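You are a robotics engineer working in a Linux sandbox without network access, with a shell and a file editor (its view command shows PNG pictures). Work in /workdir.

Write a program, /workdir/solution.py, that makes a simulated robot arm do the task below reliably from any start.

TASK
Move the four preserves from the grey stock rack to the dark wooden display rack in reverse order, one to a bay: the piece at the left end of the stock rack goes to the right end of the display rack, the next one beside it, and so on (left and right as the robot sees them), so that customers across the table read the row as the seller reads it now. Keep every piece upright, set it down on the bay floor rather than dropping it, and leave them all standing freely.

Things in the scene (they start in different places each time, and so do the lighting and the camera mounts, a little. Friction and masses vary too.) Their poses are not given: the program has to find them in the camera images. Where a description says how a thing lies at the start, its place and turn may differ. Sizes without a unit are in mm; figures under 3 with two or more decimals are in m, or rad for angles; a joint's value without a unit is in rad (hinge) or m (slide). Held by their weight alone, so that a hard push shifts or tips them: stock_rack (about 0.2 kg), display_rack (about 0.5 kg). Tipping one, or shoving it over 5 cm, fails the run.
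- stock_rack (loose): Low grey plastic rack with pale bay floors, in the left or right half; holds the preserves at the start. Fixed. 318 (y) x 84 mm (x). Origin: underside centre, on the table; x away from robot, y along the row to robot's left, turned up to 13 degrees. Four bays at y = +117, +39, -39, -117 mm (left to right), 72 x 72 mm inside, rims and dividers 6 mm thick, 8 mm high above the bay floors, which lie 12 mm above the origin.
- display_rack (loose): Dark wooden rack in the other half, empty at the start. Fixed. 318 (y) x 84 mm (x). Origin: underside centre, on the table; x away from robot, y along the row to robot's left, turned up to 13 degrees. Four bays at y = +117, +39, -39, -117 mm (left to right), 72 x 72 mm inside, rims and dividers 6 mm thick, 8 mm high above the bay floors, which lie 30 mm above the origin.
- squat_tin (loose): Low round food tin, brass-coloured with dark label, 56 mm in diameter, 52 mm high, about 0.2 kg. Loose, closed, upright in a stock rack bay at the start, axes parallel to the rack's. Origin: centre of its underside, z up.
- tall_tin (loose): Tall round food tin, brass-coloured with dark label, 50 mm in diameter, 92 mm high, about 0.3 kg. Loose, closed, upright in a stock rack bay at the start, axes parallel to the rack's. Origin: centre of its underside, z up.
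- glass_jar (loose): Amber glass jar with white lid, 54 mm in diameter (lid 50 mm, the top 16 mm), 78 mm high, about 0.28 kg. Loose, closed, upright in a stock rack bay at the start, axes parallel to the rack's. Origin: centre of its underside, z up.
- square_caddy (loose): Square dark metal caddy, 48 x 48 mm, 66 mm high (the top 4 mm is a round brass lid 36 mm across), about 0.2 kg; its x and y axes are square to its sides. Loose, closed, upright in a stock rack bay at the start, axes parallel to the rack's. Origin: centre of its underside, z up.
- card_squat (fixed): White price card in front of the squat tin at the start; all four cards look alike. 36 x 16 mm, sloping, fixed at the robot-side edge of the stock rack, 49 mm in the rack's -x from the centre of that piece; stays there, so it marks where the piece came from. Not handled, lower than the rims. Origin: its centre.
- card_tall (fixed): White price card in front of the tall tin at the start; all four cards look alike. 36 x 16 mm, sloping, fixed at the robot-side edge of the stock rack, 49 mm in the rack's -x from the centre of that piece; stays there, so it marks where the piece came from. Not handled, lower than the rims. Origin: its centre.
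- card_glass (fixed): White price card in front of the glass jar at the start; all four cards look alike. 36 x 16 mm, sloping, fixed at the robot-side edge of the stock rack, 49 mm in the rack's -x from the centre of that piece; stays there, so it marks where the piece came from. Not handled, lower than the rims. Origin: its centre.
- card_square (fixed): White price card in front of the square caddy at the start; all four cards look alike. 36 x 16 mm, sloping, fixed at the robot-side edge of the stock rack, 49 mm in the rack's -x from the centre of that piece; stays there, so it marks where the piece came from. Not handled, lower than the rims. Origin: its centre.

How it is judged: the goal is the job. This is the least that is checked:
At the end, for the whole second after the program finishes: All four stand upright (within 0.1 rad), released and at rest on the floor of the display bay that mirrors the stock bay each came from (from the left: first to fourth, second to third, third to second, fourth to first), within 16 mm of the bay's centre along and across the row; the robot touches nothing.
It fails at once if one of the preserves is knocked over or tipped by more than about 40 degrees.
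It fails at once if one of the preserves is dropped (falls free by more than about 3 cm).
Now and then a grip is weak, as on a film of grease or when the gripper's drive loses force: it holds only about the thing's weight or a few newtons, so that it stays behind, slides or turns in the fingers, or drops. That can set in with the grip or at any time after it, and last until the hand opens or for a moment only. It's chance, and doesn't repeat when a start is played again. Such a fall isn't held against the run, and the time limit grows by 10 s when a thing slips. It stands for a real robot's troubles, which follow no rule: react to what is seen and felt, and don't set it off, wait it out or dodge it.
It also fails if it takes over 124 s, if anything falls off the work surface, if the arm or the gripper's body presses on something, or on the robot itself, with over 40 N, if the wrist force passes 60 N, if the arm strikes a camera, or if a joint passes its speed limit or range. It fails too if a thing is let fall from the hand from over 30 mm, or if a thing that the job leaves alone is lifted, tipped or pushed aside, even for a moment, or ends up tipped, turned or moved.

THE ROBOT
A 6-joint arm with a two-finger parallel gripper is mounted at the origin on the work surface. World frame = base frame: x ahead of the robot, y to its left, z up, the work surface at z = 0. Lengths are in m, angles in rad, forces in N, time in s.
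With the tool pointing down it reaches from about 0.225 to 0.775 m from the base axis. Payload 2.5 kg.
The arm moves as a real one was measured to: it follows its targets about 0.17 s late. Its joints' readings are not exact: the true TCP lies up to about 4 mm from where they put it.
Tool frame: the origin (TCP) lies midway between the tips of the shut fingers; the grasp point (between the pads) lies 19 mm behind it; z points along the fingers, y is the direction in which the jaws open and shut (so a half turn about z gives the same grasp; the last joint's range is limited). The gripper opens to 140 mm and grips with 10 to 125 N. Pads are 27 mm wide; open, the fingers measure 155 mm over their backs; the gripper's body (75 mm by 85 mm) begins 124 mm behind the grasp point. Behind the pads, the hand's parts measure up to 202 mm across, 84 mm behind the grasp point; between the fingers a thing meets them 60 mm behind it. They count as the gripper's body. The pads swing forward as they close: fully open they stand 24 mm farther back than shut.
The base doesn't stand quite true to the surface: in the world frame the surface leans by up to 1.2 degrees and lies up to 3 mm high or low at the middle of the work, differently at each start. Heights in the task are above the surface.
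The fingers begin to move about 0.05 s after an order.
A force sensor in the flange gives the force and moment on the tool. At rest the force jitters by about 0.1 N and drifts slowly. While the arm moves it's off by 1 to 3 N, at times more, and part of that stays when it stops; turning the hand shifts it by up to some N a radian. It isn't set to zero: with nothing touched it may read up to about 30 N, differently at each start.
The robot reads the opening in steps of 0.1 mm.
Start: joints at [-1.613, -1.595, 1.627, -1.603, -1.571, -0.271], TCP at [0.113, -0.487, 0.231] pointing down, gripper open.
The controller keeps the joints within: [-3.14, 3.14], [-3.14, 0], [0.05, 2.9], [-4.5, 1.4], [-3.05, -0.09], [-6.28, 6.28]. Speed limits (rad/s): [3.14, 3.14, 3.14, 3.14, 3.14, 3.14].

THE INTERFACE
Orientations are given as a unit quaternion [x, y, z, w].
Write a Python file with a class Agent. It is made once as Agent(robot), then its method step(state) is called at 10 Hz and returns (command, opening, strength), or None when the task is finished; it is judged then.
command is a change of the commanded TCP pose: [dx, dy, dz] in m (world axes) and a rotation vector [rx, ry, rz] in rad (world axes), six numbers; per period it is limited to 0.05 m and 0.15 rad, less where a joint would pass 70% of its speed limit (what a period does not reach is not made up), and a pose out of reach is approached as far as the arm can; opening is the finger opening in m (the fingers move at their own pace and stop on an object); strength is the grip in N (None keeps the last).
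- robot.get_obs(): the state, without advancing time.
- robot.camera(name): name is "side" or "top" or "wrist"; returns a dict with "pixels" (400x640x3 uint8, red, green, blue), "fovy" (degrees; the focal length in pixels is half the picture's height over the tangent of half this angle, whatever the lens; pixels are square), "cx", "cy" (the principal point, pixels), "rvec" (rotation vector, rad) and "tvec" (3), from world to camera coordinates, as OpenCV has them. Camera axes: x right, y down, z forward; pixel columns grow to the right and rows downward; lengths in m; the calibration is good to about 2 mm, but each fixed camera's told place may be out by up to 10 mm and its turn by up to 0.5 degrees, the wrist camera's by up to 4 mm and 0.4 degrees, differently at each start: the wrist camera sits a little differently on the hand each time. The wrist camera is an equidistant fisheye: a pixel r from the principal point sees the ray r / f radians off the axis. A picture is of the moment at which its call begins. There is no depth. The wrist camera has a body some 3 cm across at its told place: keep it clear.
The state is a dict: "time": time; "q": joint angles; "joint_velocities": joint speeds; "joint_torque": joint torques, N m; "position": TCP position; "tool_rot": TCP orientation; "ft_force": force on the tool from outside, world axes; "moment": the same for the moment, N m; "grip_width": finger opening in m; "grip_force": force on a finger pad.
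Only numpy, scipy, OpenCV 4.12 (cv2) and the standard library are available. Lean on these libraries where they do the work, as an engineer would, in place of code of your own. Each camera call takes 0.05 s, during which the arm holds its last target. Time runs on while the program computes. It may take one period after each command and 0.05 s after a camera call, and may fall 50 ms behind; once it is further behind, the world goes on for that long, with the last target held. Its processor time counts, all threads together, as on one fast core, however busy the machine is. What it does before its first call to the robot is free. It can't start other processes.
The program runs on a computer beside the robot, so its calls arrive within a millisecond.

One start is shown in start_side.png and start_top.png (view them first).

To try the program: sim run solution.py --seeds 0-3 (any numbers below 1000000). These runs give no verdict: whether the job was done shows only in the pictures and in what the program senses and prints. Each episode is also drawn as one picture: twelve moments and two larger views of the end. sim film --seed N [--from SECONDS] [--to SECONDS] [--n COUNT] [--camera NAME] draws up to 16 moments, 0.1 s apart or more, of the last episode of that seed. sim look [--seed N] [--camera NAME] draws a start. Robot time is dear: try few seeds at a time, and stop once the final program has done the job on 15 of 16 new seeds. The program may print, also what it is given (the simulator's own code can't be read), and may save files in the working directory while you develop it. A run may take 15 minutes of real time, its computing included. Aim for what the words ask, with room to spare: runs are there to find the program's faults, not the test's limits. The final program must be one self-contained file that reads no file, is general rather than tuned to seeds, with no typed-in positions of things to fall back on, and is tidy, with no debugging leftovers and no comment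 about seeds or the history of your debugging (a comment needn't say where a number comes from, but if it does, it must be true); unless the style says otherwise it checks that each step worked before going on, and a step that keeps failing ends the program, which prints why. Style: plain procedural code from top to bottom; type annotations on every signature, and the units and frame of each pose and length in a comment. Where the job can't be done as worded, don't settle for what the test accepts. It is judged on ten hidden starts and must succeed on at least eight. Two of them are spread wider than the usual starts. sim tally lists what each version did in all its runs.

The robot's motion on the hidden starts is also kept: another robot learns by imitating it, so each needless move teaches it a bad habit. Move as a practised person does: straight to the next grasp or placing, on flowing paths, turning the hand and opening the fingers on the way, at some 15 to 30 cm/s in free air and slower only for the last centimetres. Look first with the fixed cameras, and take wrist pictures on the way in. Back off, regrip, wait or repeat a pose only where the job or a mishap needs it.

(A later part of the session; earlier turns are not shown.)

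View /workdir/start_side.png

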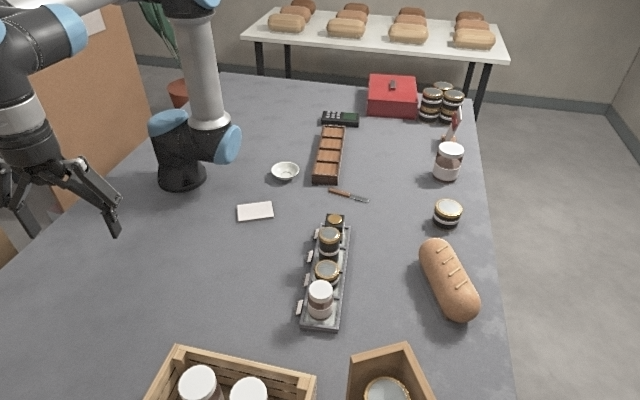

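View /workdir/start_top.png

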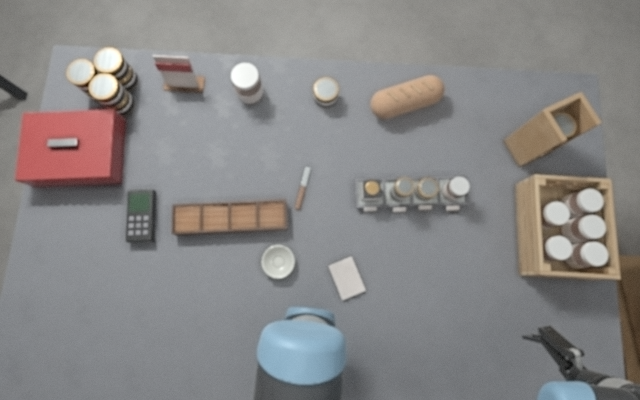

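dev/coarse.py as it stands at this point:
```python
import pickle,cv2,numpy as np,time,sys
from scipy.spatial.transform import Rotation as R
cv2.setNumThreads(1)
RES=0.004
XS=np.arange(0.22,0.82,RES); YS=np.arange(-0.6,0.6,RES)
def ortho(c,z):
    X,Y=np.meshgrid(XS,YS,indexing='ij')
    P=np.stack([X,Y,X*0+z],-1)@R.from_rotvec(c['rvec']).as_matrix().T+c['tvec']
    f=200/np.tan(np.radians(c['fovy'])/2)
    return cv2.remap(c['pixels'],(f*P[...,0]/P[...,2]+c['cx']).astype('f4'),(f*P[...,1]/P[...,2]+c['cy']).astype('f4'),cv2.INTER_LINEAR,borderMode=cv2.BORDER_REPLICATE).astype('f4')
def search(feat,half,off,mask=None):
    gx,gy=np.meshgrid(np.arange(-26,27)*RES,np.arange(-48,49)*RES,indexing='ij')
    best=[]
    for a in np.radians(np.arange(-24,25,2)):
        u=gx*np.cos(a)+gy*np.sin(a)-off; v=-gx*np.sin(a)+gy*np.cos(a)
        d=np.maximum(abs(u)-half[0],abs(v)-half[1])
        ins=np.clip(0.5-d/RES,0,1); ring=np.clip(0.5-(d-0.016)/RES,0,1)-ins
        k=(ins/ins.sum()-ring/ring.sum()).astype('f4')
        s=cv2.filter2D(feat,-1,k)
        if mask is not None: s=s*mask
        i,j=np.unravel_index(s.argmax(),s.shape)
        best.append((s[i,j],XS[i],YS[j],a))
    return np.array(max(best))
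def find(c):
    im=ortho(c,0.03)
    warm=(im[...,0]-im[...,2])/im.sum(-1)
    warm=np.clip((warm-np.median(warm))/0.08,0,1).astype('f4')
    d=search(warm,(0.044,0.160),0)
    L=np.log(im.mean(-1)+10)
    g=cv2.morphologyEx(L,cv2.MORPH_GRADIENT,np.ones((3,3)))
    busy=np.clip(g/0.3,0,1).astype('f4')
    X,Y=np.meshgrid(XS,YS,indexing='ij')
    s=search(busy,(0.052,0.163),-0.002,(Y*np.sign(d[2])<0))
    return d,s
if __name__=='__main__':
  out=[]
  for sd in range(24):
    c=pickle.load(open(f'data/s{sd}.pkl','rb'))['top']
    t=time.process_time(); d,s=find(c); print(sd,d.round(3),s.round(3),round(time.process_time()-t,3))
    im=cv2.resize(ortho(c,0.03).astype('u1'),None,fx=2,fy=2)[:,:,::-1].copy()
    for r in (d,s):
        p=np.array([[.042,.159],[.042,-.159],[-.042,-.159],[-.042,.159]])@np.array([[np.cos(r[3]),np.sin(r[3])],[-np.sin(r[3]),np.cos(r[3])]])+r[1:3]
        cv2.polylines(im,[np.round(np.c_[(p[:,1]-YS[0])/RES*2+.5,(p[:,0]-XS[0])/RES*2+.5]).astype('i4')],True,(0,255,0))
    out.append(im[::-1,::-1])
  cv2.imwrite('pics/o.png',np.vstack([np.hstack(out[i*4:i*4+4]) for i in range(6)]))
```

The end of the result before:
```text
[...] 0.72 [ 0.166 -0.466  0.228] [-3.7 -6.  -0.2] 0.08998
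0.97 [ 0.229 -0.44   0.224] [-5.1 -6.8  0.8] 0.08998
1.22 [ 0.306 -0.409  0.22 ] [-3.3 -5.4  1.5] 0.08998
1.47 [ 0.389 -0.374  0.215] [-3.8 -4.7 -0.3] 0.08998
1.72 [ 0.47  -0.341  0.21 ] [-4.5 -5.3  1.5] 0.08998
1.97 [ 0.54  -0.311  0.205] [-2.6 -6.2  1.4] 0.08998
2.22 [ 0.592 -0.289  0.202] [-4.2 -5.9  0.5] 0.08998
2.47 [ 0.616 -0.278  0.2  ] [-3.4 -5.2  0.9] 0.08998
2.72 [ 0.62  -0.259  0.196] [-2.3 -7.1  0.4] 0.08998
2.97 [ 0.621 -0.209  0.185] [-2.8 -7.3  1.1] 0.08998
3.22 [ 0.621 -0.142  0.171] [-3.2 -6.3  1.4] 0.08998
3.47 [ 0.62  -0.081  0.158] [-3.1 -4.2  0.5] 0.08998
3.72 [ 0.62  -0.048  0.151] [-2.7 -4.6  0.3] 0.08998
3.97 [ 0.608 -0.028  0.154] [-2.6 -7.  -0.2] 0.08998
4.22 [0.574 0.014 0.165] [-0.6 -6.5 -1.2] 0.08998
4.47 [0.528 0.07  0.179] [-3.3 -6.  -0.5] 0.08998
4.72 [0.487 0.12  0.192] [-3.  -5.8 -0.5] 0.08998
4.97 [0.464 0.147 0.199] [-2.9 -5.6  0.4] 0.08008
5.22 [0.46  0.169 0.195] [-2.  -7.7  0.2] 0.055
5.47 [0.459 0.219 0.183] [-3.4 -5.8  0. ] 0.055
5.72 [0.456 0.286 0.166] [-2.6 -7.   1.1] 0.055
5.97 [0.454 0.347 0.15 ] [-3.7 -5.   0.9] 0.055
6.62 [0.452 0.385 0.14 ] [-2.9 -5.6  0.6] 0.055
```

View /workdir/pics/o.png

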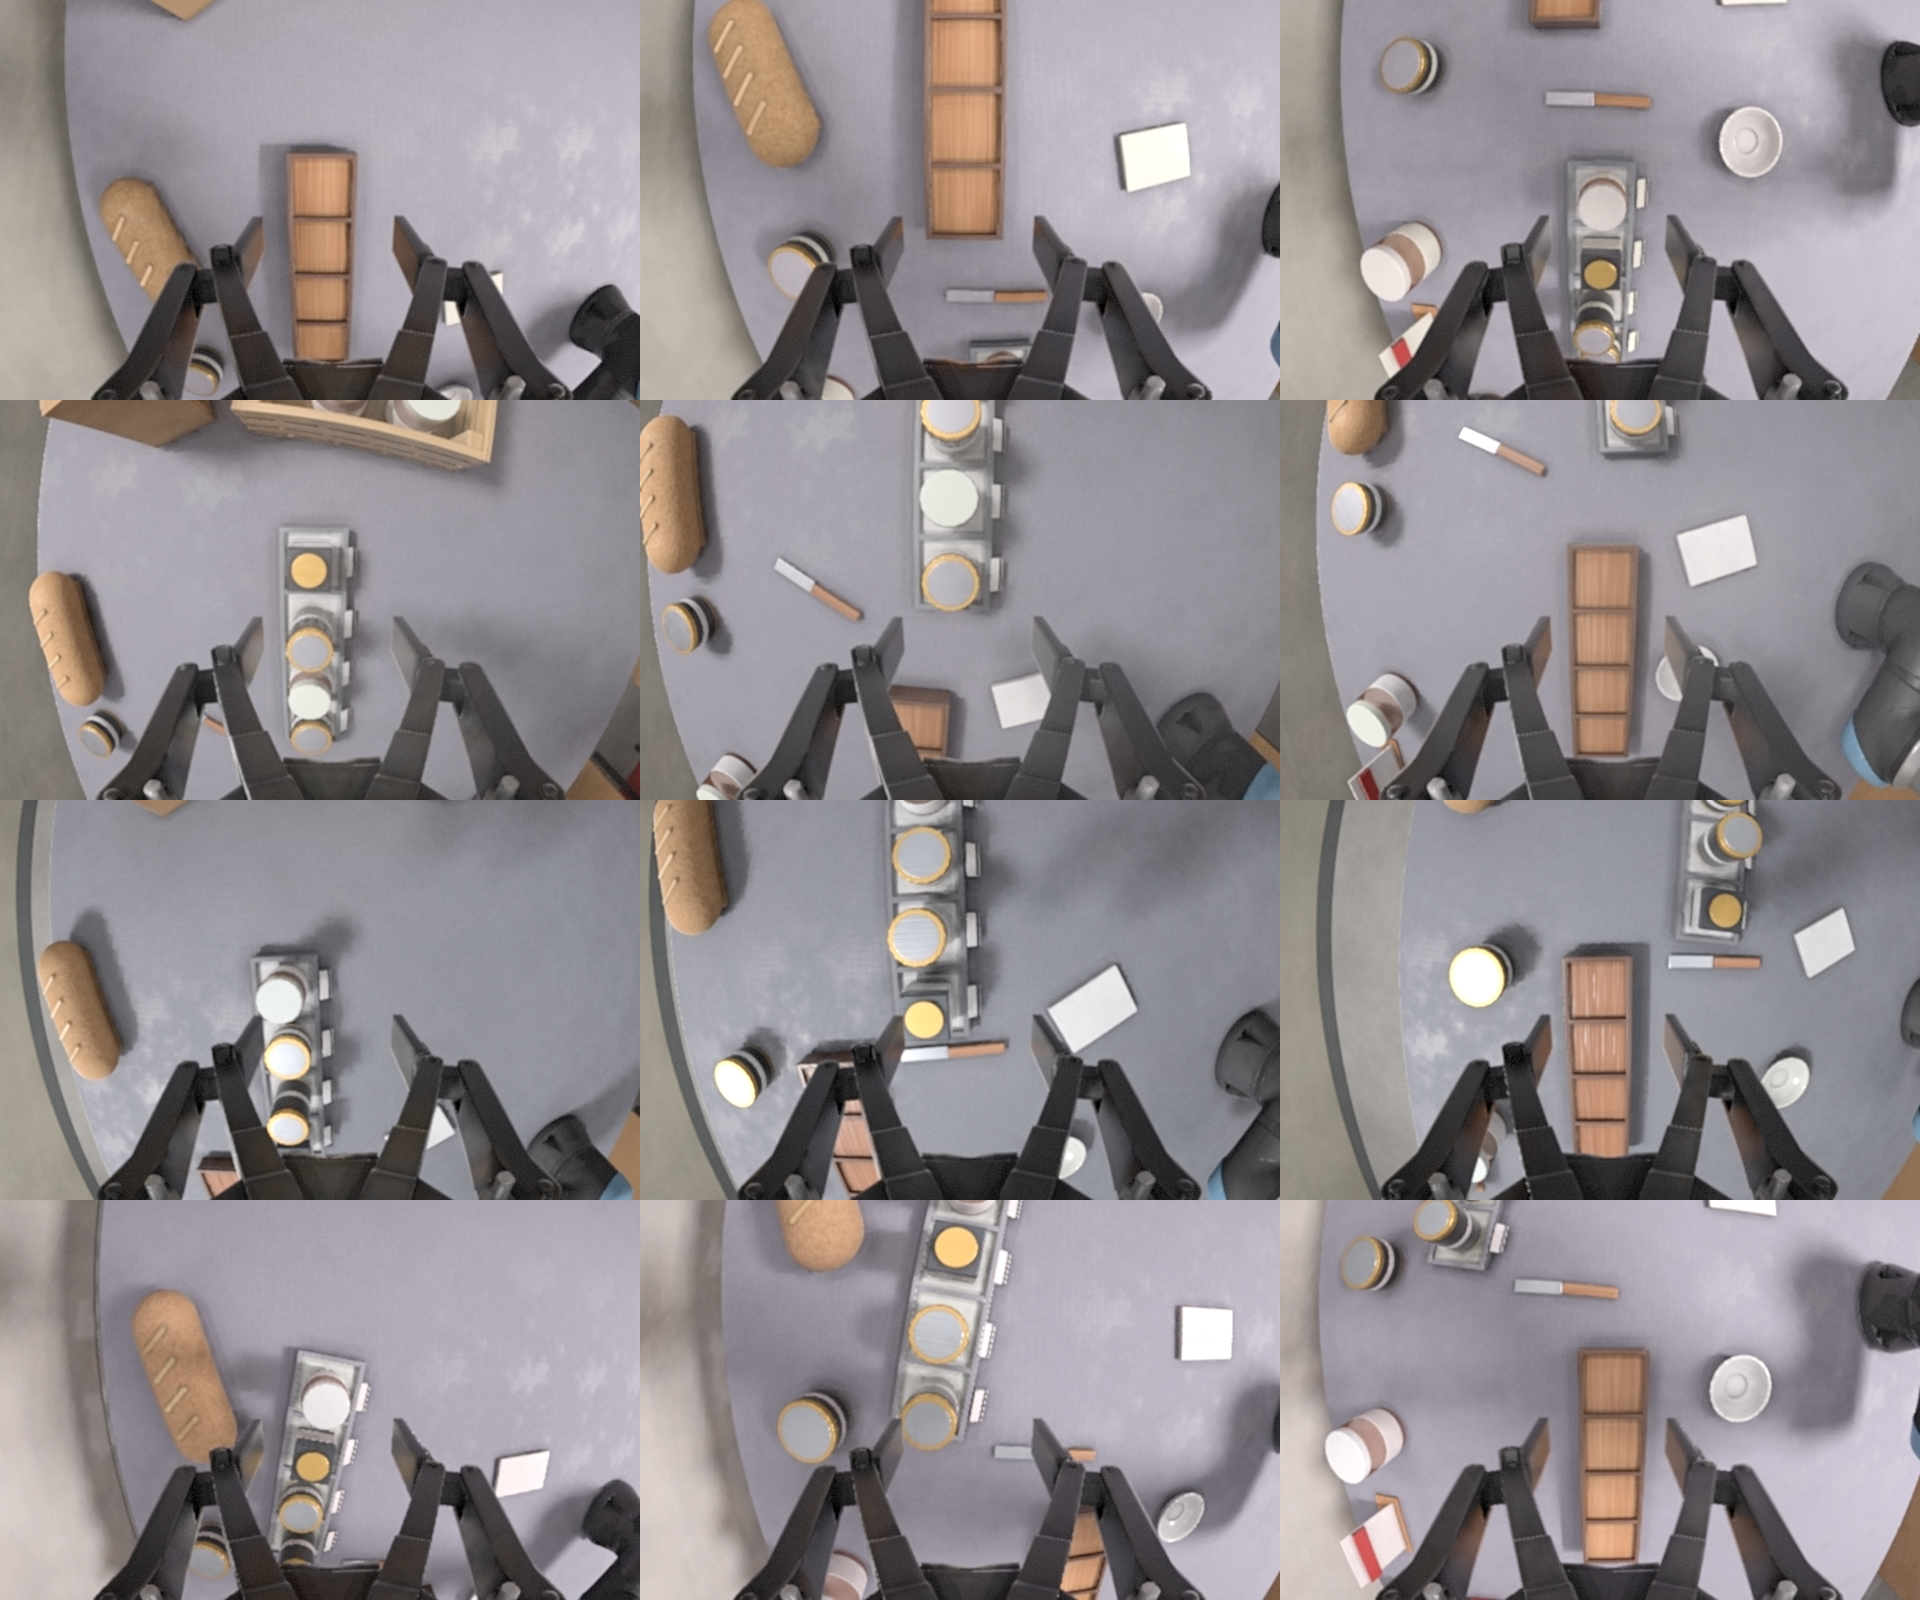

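```bash
cd /workdir; cat > dev/m3.py <<'E'
import pickle,cv2,numpy as np
ims=[]
for s,idx in ((6,(12,19,23)),(14,(9,13,22)),(22,(13,19,24)),(18,(9,12,22))):
    L=pickle.load(open(f'data/w{s}.pkl','rb'))['log']
    ims.append([cv2.resize(L[i][1]['pixels'][40:370,250:400,::-1],None,fx=2.4,fy=2.4,interpolation=cv2.INTER_CUBIC) for i in idx])
cv2.imwrite('pics/o.png',np.vstack([np.hstack(ims[0]+ims[1]),np.hstack(ims[2]+ims[3])]))
E
python3 dev/m3.py
```

View /workdir/pics/o.png

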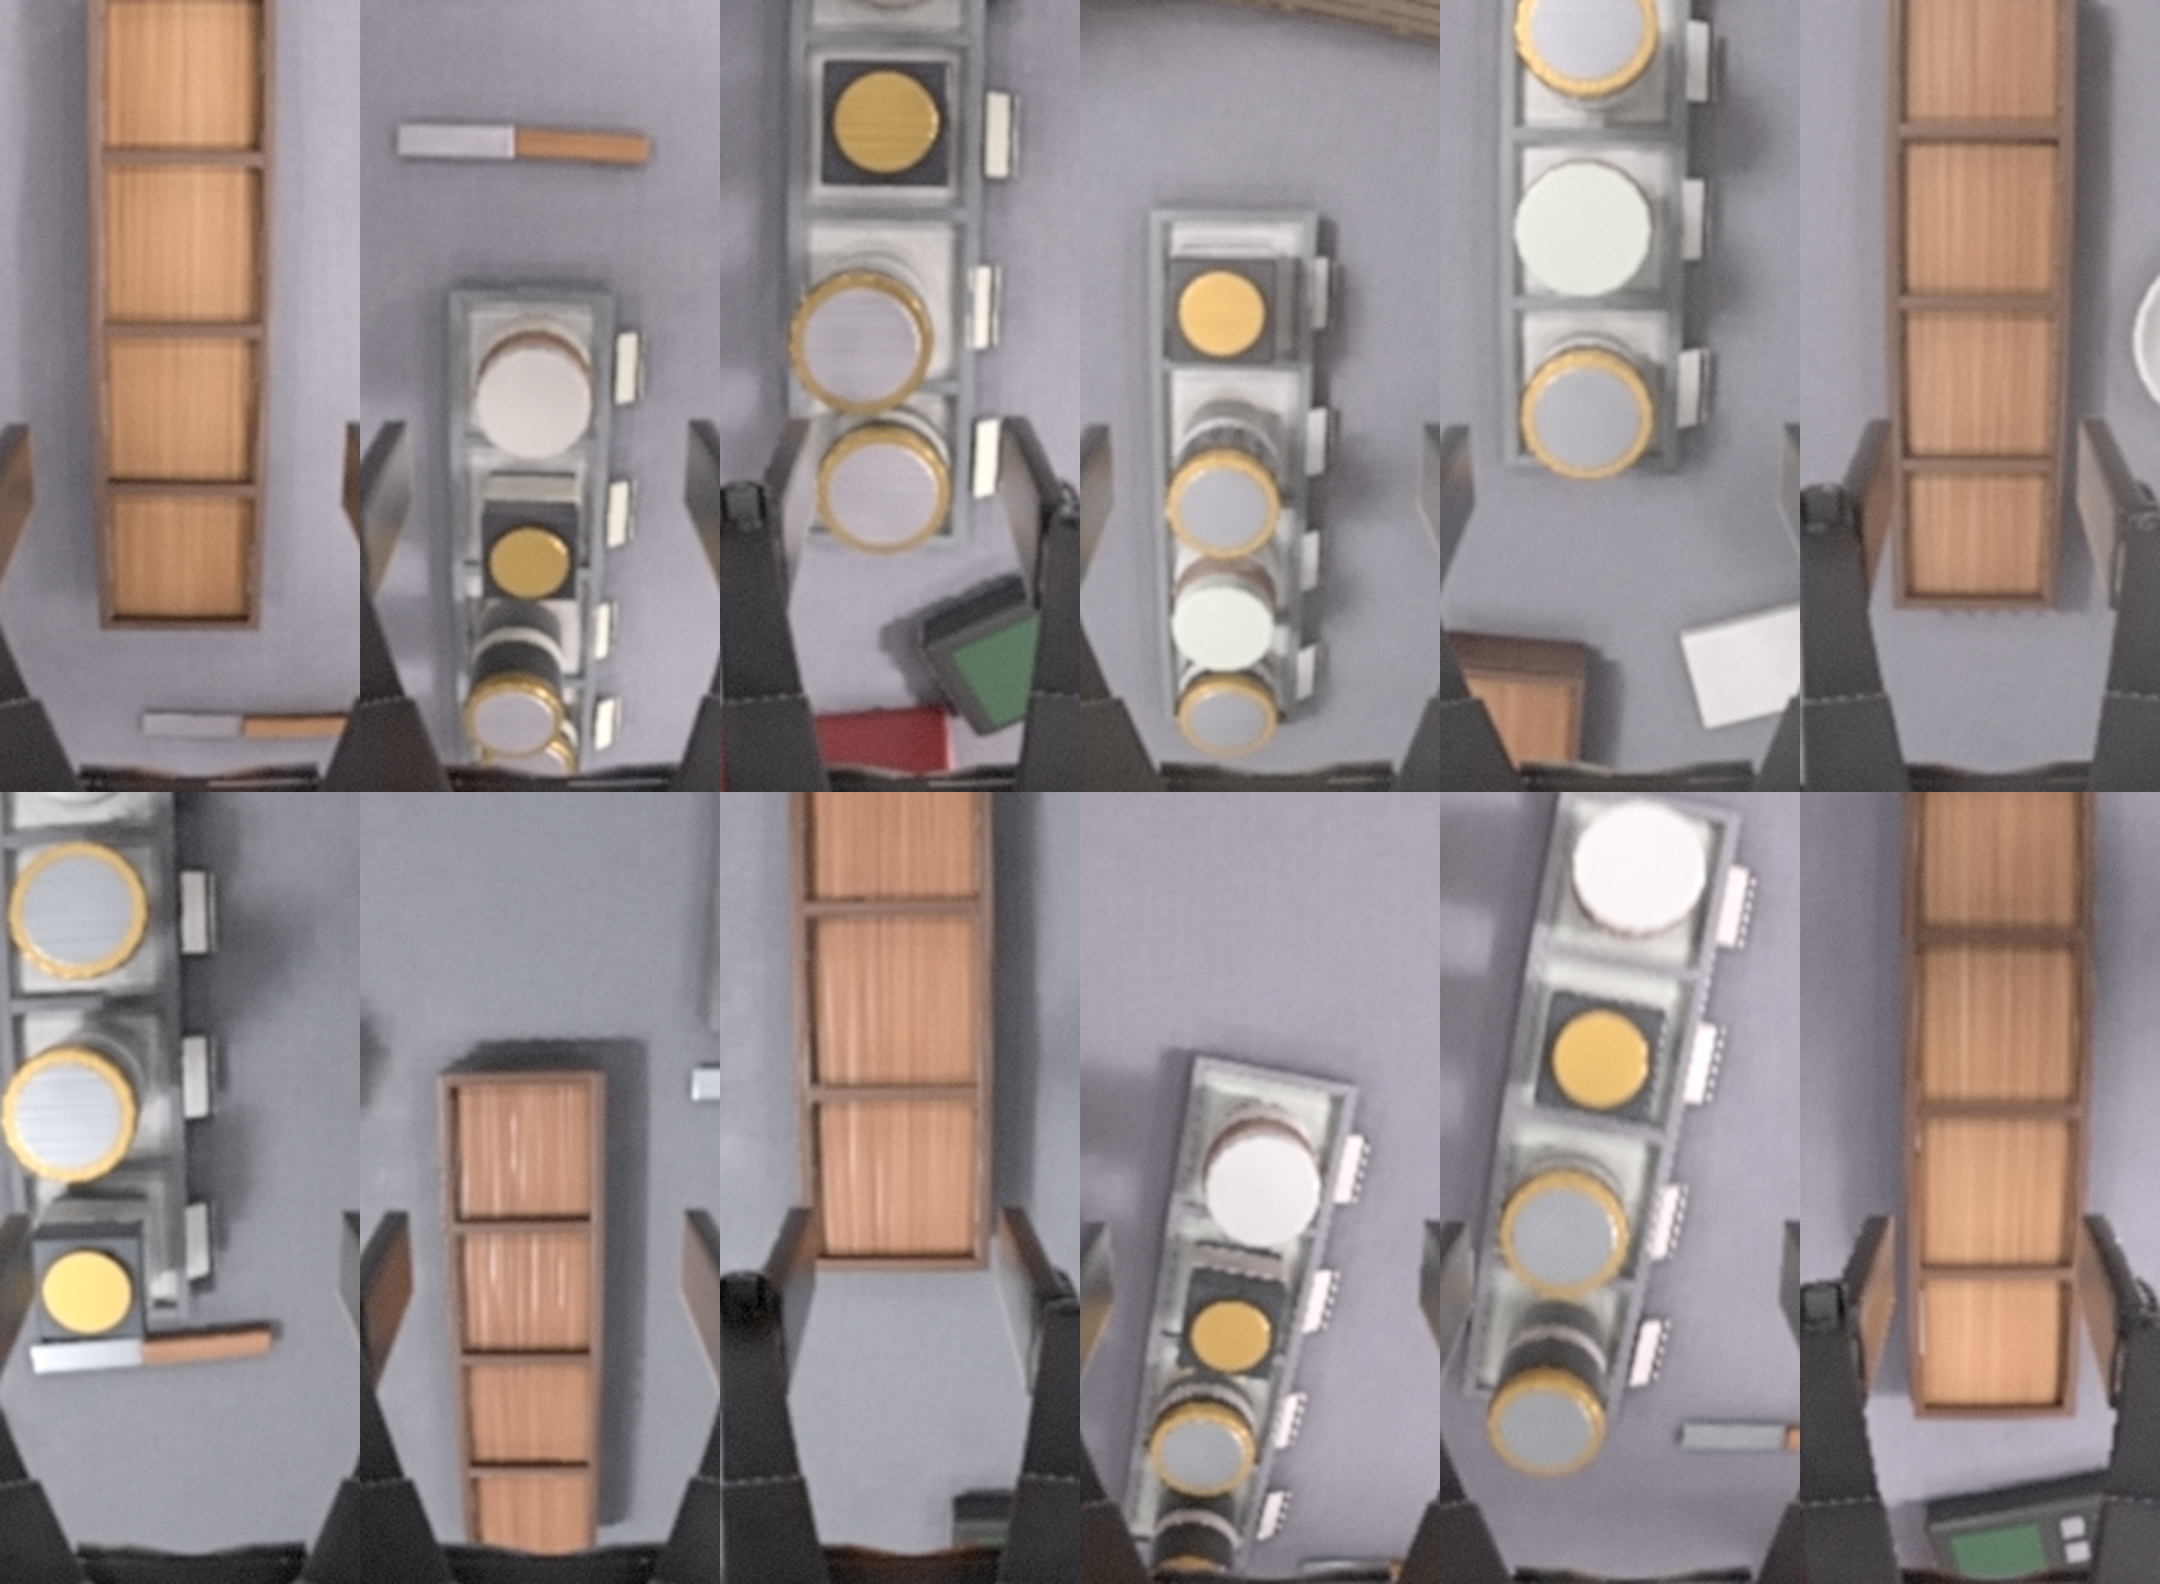

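```bash
cd /workdir; cat > dev/per.py <<'E'
from __future__ import annotations
import itertools
from dataclasses import dataclass
from typing import Callable
import cv2
import numpy as np
from scipy.spatial.transform import Rotation

Array = np.ndarray

@dataclass(frozen=True)
class Kind:
    name: str
    height: float
    width: float
    lid_radius: float
    lid_band: float
    lid_style: str
    grasp_height: float

KINDS = (
    Kind("squat tin", 0.052, 0.056, 0.028, 0.003, "ring", 0.016),
    Kind("tall tin", 0.092, 0.050, 0.025, 0.003, "ring", 0.038),
    Kind("glass jar", 0.078, 0.054, 0.025, 0.016, "white", 0.024),
    Kind("square caddy", 0.066, 0.048, 0.018, 0.004, "disc", 0.018),
)
RING_WIDTH=0.004
BAY_Y = (-0.117, -0.039, 0.039, 0.117)
BAY_HALF = 0.036
RACK_HALF = (0.042, 0.159)
RIM = 0.008
STOCK_FLOOR = 0.012
DISPLAY_FLOOR = 0.030
ORDERS = list(itertools.permutations(range(4)))
BRASS, WHITE, WOOD, RED = range(4)

@dataclass
class View:
    channels: Array
    rot: Array
    eye: Array
    focal: float
    centre: Array
    fisheye: bool
    tool_pos: Array
    tool_rot: Array
    opening: float

def make_view(shot, state, fisheye):
    rot = Rotation.from_rotvec(shot["rvec"]).as_matrix()
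    red, green, blue = cv2.split(cv2.GaussianBlur(shot["pixels"].astype(np.float32), (0, 0), 0.7))
    channels = cv2.merge([red - blue, blue, 400 * (red - blue) / (red + green + blue + 30), red])
    focal = shot["pixels"].shape[0] / 2 / np.tan(np.radians(shot["fovy"]) / 2)
    return View(channels, rot, -rot.T @ shot["tvec"], focal, np.array([shot["cx"], shot["cy"]]), fisheye,
                np.array(state["position"]), Rotation.from_quat(state["tool_rot"]).as_matrix(), state["grip_width"])

def project(view, points):
    cam = (points - view.eye) @ view.rot.T
    if view.fisheye:
        radius = np.hypot(cam[..., 0], cam[..., 1]) + 1e-9
        scale = np.arctan2(radius, cam[..., 2]) / radius
    else:
        scale = 1 / cam[..., 2]
    return view.centre + view.focal * cam[..., :2] * scale[..., None]

def sample(view, pixels):
    return cv2.remap(view.channels, pixels.astype(np.float32), None, cv2.INTER_LINEAR, borderMode=cv2.BORDER_REPLICATE)

def turn(yaw):
    c, s = np.cos(yaw), np.sin(yaw)
    return np.array([[c, -s, 0], [s, c, 0], [0, 0, 1]])

def in_sight(view, points):
    pixels = project(view, points)
    seen = np.all((pixels > 6) & (pixels < np.array(view.channels.shape[1::-1]) - 6), axis=-1)
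    if view.fisheye:
        eye = (view.eye - view.tool_pos) @ view.tool_rot
        rays = (points - view.eye) @ view.tool_rot
        for face in (0.018, -0.014):
            reach = (face - eye[0]) / np.minimum(rays[..., 0], -1e-6)
            y, z = np.abs(eye[1] + reach * rays[..., 1]), eye[2] + reach * rays[..., 2]
            gap = np.interp(z, [-0.146, -0.145, -0.08], [-1, 0.012, view.opening / 2 - 0.001])
            if face < 0:
                gap = view.opening / 2 - 0.001
            seen &= ~((reach < 1) & (z < 0.002) & (y > gap) & (y < view.opening / 2 + 0.015 - 0.6 * z))
    return seen

def behind(view, points, top, kind):
    """Points hidden by a piece"""
    hidden = np.zeros(len(points), bool)
    rays = points - view.eye
    for z in top[2] - np.linspace(0, kind.height, 6):
        reach = (z - view.eye[2]) / rays[:, 2]
        miss = np.linalg.norm(view.eye[:2] + reach[:, None] * rays[:, :2] - top[:2], axis=1)
        hidden |= (reach < 1) & (miss < (0.034 if kind.lid_style == "disc" else kind.width / 2 + 0.003))
    return hidden

def plane_grid(low, high, cell, z):
    x, y = np.meshgrid(np.arange(low[0], high[0], cell), np.arange(low[1], high[1], cell), indexing="ij")
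    return np.stack([x, y, np.full_like(x, z)], axis=-1)

def correlate(image, kernel):
    return cv2.filter2D(image.astype(np.float32), -1, kernel.astype(np.float32), borderType=cv2.BORDER_CONSTANT)

def find_display(view):
    cell = 0.004
    grid = plane_grid((0.25, -0.62), (0.82, 0.62), cell, DISPLAY_FLOOR)
    wood = sample(view, project(view, grid))[..., WOOD]
    wood = np.clip((wood - np.median(wood)) / 30, 0, 1)
    patch = plane_grid((-26 * cell, -48 * cell), (26.5 * cell, 48.5 * cell), cell, 0)
    best = (-1.0, np.zeros(4))
    for yaw in np.radians(np.arange(-24, 25, 2)):
        outside = np.max(np.abs(patch @ turn(yaw))[..., :2] - RACK_HALF, axis=-1)
        body = np.clip(0.5 - outside / cell, 0, 1)
        border = np.clip(0.5 - (outside - 0.016) / cell, 0, 1) - body
        score = correlate(wood, body / body.sum() - border / border.sum())
        if score.max() > best[0]:
            best = (score.max(), np.r_[grid.reshape(-1, 3)[score.argmax(), :2], DISPLAY_FLOOR, yaw])
    return best

CELL=0.002
def lid_scores(view, kind, grid):
    flat = sample(view, project(view, grid))
    seen = in_sight(view, grid) if view.fisheye else np.ones(grid.shape[:2])
    patch = plane_grid((-17 * CELL,) * 2, (17.5 * CELL,) * 2, CELL, 0)
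    radius, angle = np.hypot(patch[..., 0], patch[..., 1]), np.arctan2(patch[..., 1], patch[..., 0])
    def band(r: float) -> Array:
        weight = np.exp(-0.5 * ((radius - r) / 0.0013) ** 2)
        return weight / weight.sum()
    def falls(image: Array, r: float, noise: float) -> Array:
        gx, gy = np.gradient(image)
        size = np.sqrt(gx ** 2 + gy ** 2 + noise ** 2)
        return -correlate(seen * gx / size, band(r) * np.cos(angle)) - correlate(seen * gy / size, band(r) * np.sin(angle))
    r = kind.lid_radius
    if kind.lid_style == "ring":
        return 0.6 * falls(flat[..., BRASS], r + 0.001, 3) - 0.4 * falls(flat[..., BRASS], r - RING_WIDTH - 0.001, 3)
    if kind.lid_style == "disc":
        return falls(flat[..., BRASS], r, 6)
    brassy = correlate(np.clip(flat[..., BRASS] / 40 - 0.3, 0, 1), band(r - 0.004))
    return falls(flat[..., WHITE], r, 5) - brassy

def find_row(view, low, high, floor, yaws):
    margin = np.array([0.07, 0.135])
    maps = []
    for kind in KINDS:
        grid = plane_grid(low - margin, high + margin, CELL, floor + kind.height)
        maps.append(cv2.dilate(lid_scores(view, kind, grid), np.ones((5, 5))) )
    maps = [cv2.blur(m,(3,3)) for m in maps]
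    pad = np.round(margin / CELL).astype(int)
    size = np.array(maps[0].shape) - 2 * pad
    scores, poses = np.full(len(ORDERS), -np.inf), np.zeros((len(ORDERS), 4))
    for yaw in yaws:
        starts = [pad + np.round(turn(yaw)[:2, 1] * y / CELL).astype(int) for y in BAY_Y]
        cuts = [[m[i:i + size[0]:2, j:j + size[1]:2].copy() for m in maps] for i, j in starts]
        for n, order in enumerate(ORDERS):
            total = sum(cuts[bay][k] for bay, k in enumerate(order))
            if total.max() > scores[n]:
                scores[n] = total.max()
                at = 2 * np.array(np.unravel_index(total.argmax(), total.shape)) + pad
                poses[n] = np.r_[grid[at[0], at[1], :2], floor, yaw]
    return scores, poses

def lid_outline(kind, eye):
    """eye in object frame"""
    angle = np.linspace(0, 2 * np.pi, 48, endpoint=False)
    normals = np.c_[np.cos(angle), np.sin(angle), 0 * angle]
    points = kind.lid_radius * normals
    points[normals @ eye > kind.lid_radius, 2] = -kind.lid_band
    if kind.lid_style == "ring":
        points = np.r_[points, (kind.lid_radius - RING_WIDTH) * normals]
        normals = np.r_[normals, -normals]
    return points, normals, np.full(len(points), WHITE if kind.lid_style == "white" else BRASS)

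def display_outline(eye):
    rows = []
    def add_box(y: float, half, channel: int, z_facing: float, z_away: float) -> None:
        for axis, sign in itertools.product((0, 1), (-1, 1)):
            normal = sign * np.eye(3)[axis]
            middle = np.array([0, y, 0]) + half[axis] * normal
            middle[2] = z_facing if (eye - middle) @ normal > 0 else z_away
            span = half[1 - axis] - 0.008
            for along in np.linspace(-span, span, int(span / 0.004)):
                rows.append((middle + along * np.eye(3)[1 - axis], normal, channel))
    add_box(0, RACK_HALF, WOOD, -DISPLAY_FLOOR, RIM)
    for y in BAY_Y:
        add_box(y, (BAY_HALF, BAY_HALF), RED, RIM, 0)
    return tuple(np.array(column) for column in zip(*rows))

def fit_outline(view, outline, pose, cov, blockers, reaches):
    """returns pose, cov, share"""
    local, normals, channel = outline((view.eye - pose[:3]) @ turn(pose[3]))
    world = lambda p, pts: p[:3] + pts @ turn(p[3]).T
    seen = in_sight(view, world(pose, local))
    for top, kind in blockers:
        seen &= ~behind(view, world(pose, local), top, kind)
    if seen.sum() < 24:
        return None
    local, normals, channel = local[seen], normals[seen], channel[seen]
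    tangents = np.cross([0, 0, 1], normals)
    fit, prior = pose.copy(), np.linalg.inv(cov)
    rows = np.arange(len(local))
    for reach in reaches:
        pixels = project(view, world(fit, local))
        along = project(view, world(fit, local + 1e-3 * tangents)) - pixels
        across = np.c_[along[:, 1], -along[:, 0]] / np.linalg.norm(along, axis=1)[:, None]
        steps = np.arange(-reach - 1, reach + 1.1, 0.5)
        profile = sample(view, pixels[:, None] + steps[:, None] * across[:, None])[rows, :, channel]
        fall = profile[:, :-2] - profile[:, 2:]
        steps = steps[1:-1]
        peak = np.argmax((fall * np.exp(-0.5 * (steps / reach) ** 2))[:, 1:-1], axis=1) + 1
        before, at, after = (fall[rows, peak + i] for i in (-1, 0, 1))
        found = (at > 4) & (at >= before) & (at >= after)
        offset = steps[peak] + 0.25 * (after - before) / np.maximum(2 * at - before - after, 1e-6)
        jac = np.stack([np.sum((project(view, world(fit + 1e-4 * e, local)) - pixels) * across, axis=1) / 1e-4 for e in np.eye(4)], axis=1)
        change = np.zeros(4)
        for scale in (reach / 2, reach / 3, reach / 4, max(reach / 6, 0.6)):
            error = offset - jac @ change
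            weight = found / (1 + (error / scale) ** 2) ** 2 / 2.0 ** 2
            info = prior + jac.T @ (weight[:, None] * jac)
            change = np.linalg.solve(info, jac.T @ (weight * offset) + prior @ (pose - fit))
        fit += change
    error = offset - jac @ change
    share = np.mean(found & (np.abs(error) < 1.0))
    global DBG; DBG=(pixels,across,offset,found,error,local,channel)
    return fit, np.linalg.inv(info), share, len(local)
E
cat > dev/t1.py <<'E'
import sys,pickle,time; sys.path.insert(0,'dev')
from per import *
cv2.setNumThreads(1)
np.set_printoptions(precision=3,suppress=True,linewidth=200)
out=[]
for sd in range(24):
    d=pickle.load(open(f'data/s{sd}.pkl','rb')); t=time.process_time()
    top=make_view(d['top'],d['state'],False); side=make_view(d['side'],d['state'],False)
    sc,dp=find_display(top); t1=time.process_time()
    ys=sorted((0.0,-np.sign(dp[1])*0.45))
    s,p=find_row(top,np.array([0.33,ys[0]]),np.array([0.74,ys[1]]),STOCK_FLOOR,np.radians(np.arange(-22,23,2))); t2=time.process_time()
    b=p[s.argmax()]
    s2,p2=find_row(side,b[:2]-0.04,b[:2]+0.04,STOCK_FLOOR,b[3]+np.radians([-2,0,2])); t3=time.process_time()
    m=lambda s:(ORDERS[s.argmax()],np.sort(s)[::-1][:3])
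    print(sd,b,*m(s),*m(s2),(p2[s2.argmax()]-b)[:2],np.array([t1-t,t2-t1,t3-t2]))
    im=d['top']['pixels'][:,:,::-1].copy(); c=project(top,b[:3]+[0,0,.04]).astype(int)
    im=cv2.resize(im[c[1]-35:c[1]+35,c[0]-80:c[0]+80],None,fx=3,fy=3,interpolation=cv2.INTER_CUBIC)
    for bay,k in enumerate(ORDERS[(s+s2).argmax()]):
        q=(project(top,b[:3]+turn(b[3])[:,1]*BAY_Y[bay]+[0,0,KINDS[k].height])-c+[80,35])*3+1
        cv2.putText(im,KINDS[k].name[:3],(int(q[0])-12,int(q[1])+4),0,0.5,(0,0,255),1)
    out.append(im)
cv2.imwrite('pics/o.png',np.vstack([np.hstack(out[i*4:i*4+4]) for i in range(6)]))
E
python3 dev/t1.py
```

View /workdir/pics/o.png

```text
0 [ 0.538  0.309  0.012 -0.244] (3, 1, 2, 0) [3.219 2.556 2.365] (3, 1, 2, 0) [1.562 1.352 1.342] [-0.016  0.009] [0.11 0.09 0.02]
1 [ 0.494 -0.105  0.012  0.209] (2, 3, 0, 1) [3.126 2.862 2.498] (2, 3, 0, 1) [2.815 2.055 2.028] [ 0.012 -0.027] [0.068 0.091 0.02 ]
2 [ 0.51   0.233  0.012 -0.209] (1, 3, 0, 2) [3.258 2.589 2.529] (1, 3, 0, 2) [1.569 1.508 1.476] [-0.008  0.001] [0.065 0.089 0.019]
3 [ 0.506 -0.105  0.012  0.07 ] (2, 1, 3, 0) [2.997 2.689 2.372] (2, 1, 3, 0) [2.642 1.889 1.819] [ 0.004 -0.007] [0.064 0.093 0.02 ]
4 [ 0.57   0.109  0.012 -0.175] (0, 1, 2, 3) [2.834 2.284 2.281] (0, 1, 2, 3) [1.963 1.452 1.438] [ 0.004 -0.003] [0.07  0.09  0.019]
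5 [ 0.578 -0.097  0.012 -0.14 ] (0, 1, 3, 2) [3.01  2.398 2.316] (0, 1, 3, 2) [2.007 1.714 1.495] [ 0.    -0.003] [0.062 0.089 0.02 ]
6 [ 0.534  0.289  0.012 -0.035] (2, 3, 1, 0) [2.589 2.079 1.945] (2, 3, 1, 0) [1.711 1.465 1.165] [0.008 0.009] [0.063 0.091 0.02 ]
7 [ 0.59  -0.153  0.012 -0.105] (2, 0, 3, 1) [3.153 2.666 2.451] (2, 0, 3, 1) [2.626 1.888 1.844] [-0.004  0.001] [0.066 0.09  0.019]
8 [0.454 0.325 0.012 0.105] (3, 2, 1, 0) [2.719 2.213 1.976] (3, 2, 1, 0) [1.834 1.488 1.253] [ 0.    -0.019] [0.066 0.09  0.019]
9 [ 0.53  -0.289  0.012  0.14 ] (1, 3, 2, 0) [2.899 2.375 2.335] (1, 3, 2, 0) [1.962 1.579 1.395] [-0.012 -0.003] [0.062 0.09  0.02 ]
10 [ 0.582  0.205  0.012 -0.175] (2, 0, 1, 3) [3.04  2.2   2.087] (2, 0, 1, 3) [2.096 1.556 1.454] [-0.004  0.025] [0.064 0.094 0.02 ]
11 [ 0.494  0.301  0.012 -0.209] (1, 2, 0, 3) [2.81  2.224 2.147] (1, 2, 0, 3) [1.62  1.351 1.29 ] [0.012 0.005] [0.066 0.088 0.019]
12 [ 0.582 -0.317  0.012 -0.14 ] (3, 2, 1, 0) [2.982 2.411 2.311] (3, 2, 1, 0) [2.974 1.978 1.966] [-0.004  0.005] [0.063 0.09  0.02 ]
13 [ 0.47  -0.193  0.012 -0.105] (3, 2, 1, 0) [2.915 2.686 2.484] (3, 2, 1, 0) [2.39  1.909 1.681] [-0.012  0.001] [0.064 0.093 0.02 ]
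14 [ 0.458 -0.305  0.012  0.175] (3, 1, 2, 0) [3.236 2.541 2.437] (3, 1, 2, 0) [3.111 1.971 1.916] [ 0.    -0.015] [0.066 0.09  0.019]
15 [ 0.478  0.205  0.012 -0.209] (1, 3, 0, 2) [3.122 2.48  2.46 ] (1, 3, 0, 2) [1.899 1.518 1.448] [ 0.    -0.007] [0.062 0.089 0.019]
16 [ 0.594 -0.277  0.012 -0.07 ] (0, 1, 3, 2) [3.236 2.629 2.341] (0, 1, 3, 2) [3.162 2.227 1.92 ] [0.008 0.005] [0.063 0.088 0.019]
17 [ 0.49   0.129  0.012 -0.035] (3, 2, 1, 0) [3.13  2.449 2.385] (3, 2, 1, 0) [1.813 1.541 1.503] [ 0.    -0.015] [0.066 0.088 0.019]
18 [ 0.638 -0.153  0.012 -0.175] (2, 3, 0, 1) [2.863 2.372 2.289] (2, 3, 0, 1) [2.606 1.968 1.929] [0.    0.013] [0.062 0.087 0.019]
19 [ 0.55  -0.085  0.012 -0.209] (2, 0, 1, 3) [2.975 2.515 2.156] (2, 0, 1, 3) [2.476 1.886 1.768] [ 0.    -0.011] [0.066 0.092 0.02 ]
20 [ 0.486 -0.173  0.012  0.035] (3, 1, 0, 2) [2.927 2.382 2.326] (3, 1, 0, 2) [2.672 1.995 1.991] [ 0.004 -0.003] [0.067 0.092 0.019]
21 [ 0.49   0.209  0.012 -0.209] (3, 1, 2, 0) [3.21  2.656 2.424] (3, 1, 2, 0) [2.03  1.657 1.363] [-0.012 -0.023] [0.065 0.09  0.019]
22 [ 0.518 -0.201  0.012  0.07 ] (2, 0, 1, 3) [3.234 2.507 2.358] (2, 0, 1, 3) [2.964 2.129 1.874] [0.    0.005] [0.068 0.089 0.019]
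23 [ 0.598  0.201  0.012 -0.175] (1, 0, 2, 3) [2.953 2.341 2.326] (1, 0, 2, 3) [1.877 1.588 1.305] [-0.012  0.001] [0.064 0.089 0.02 ]
```

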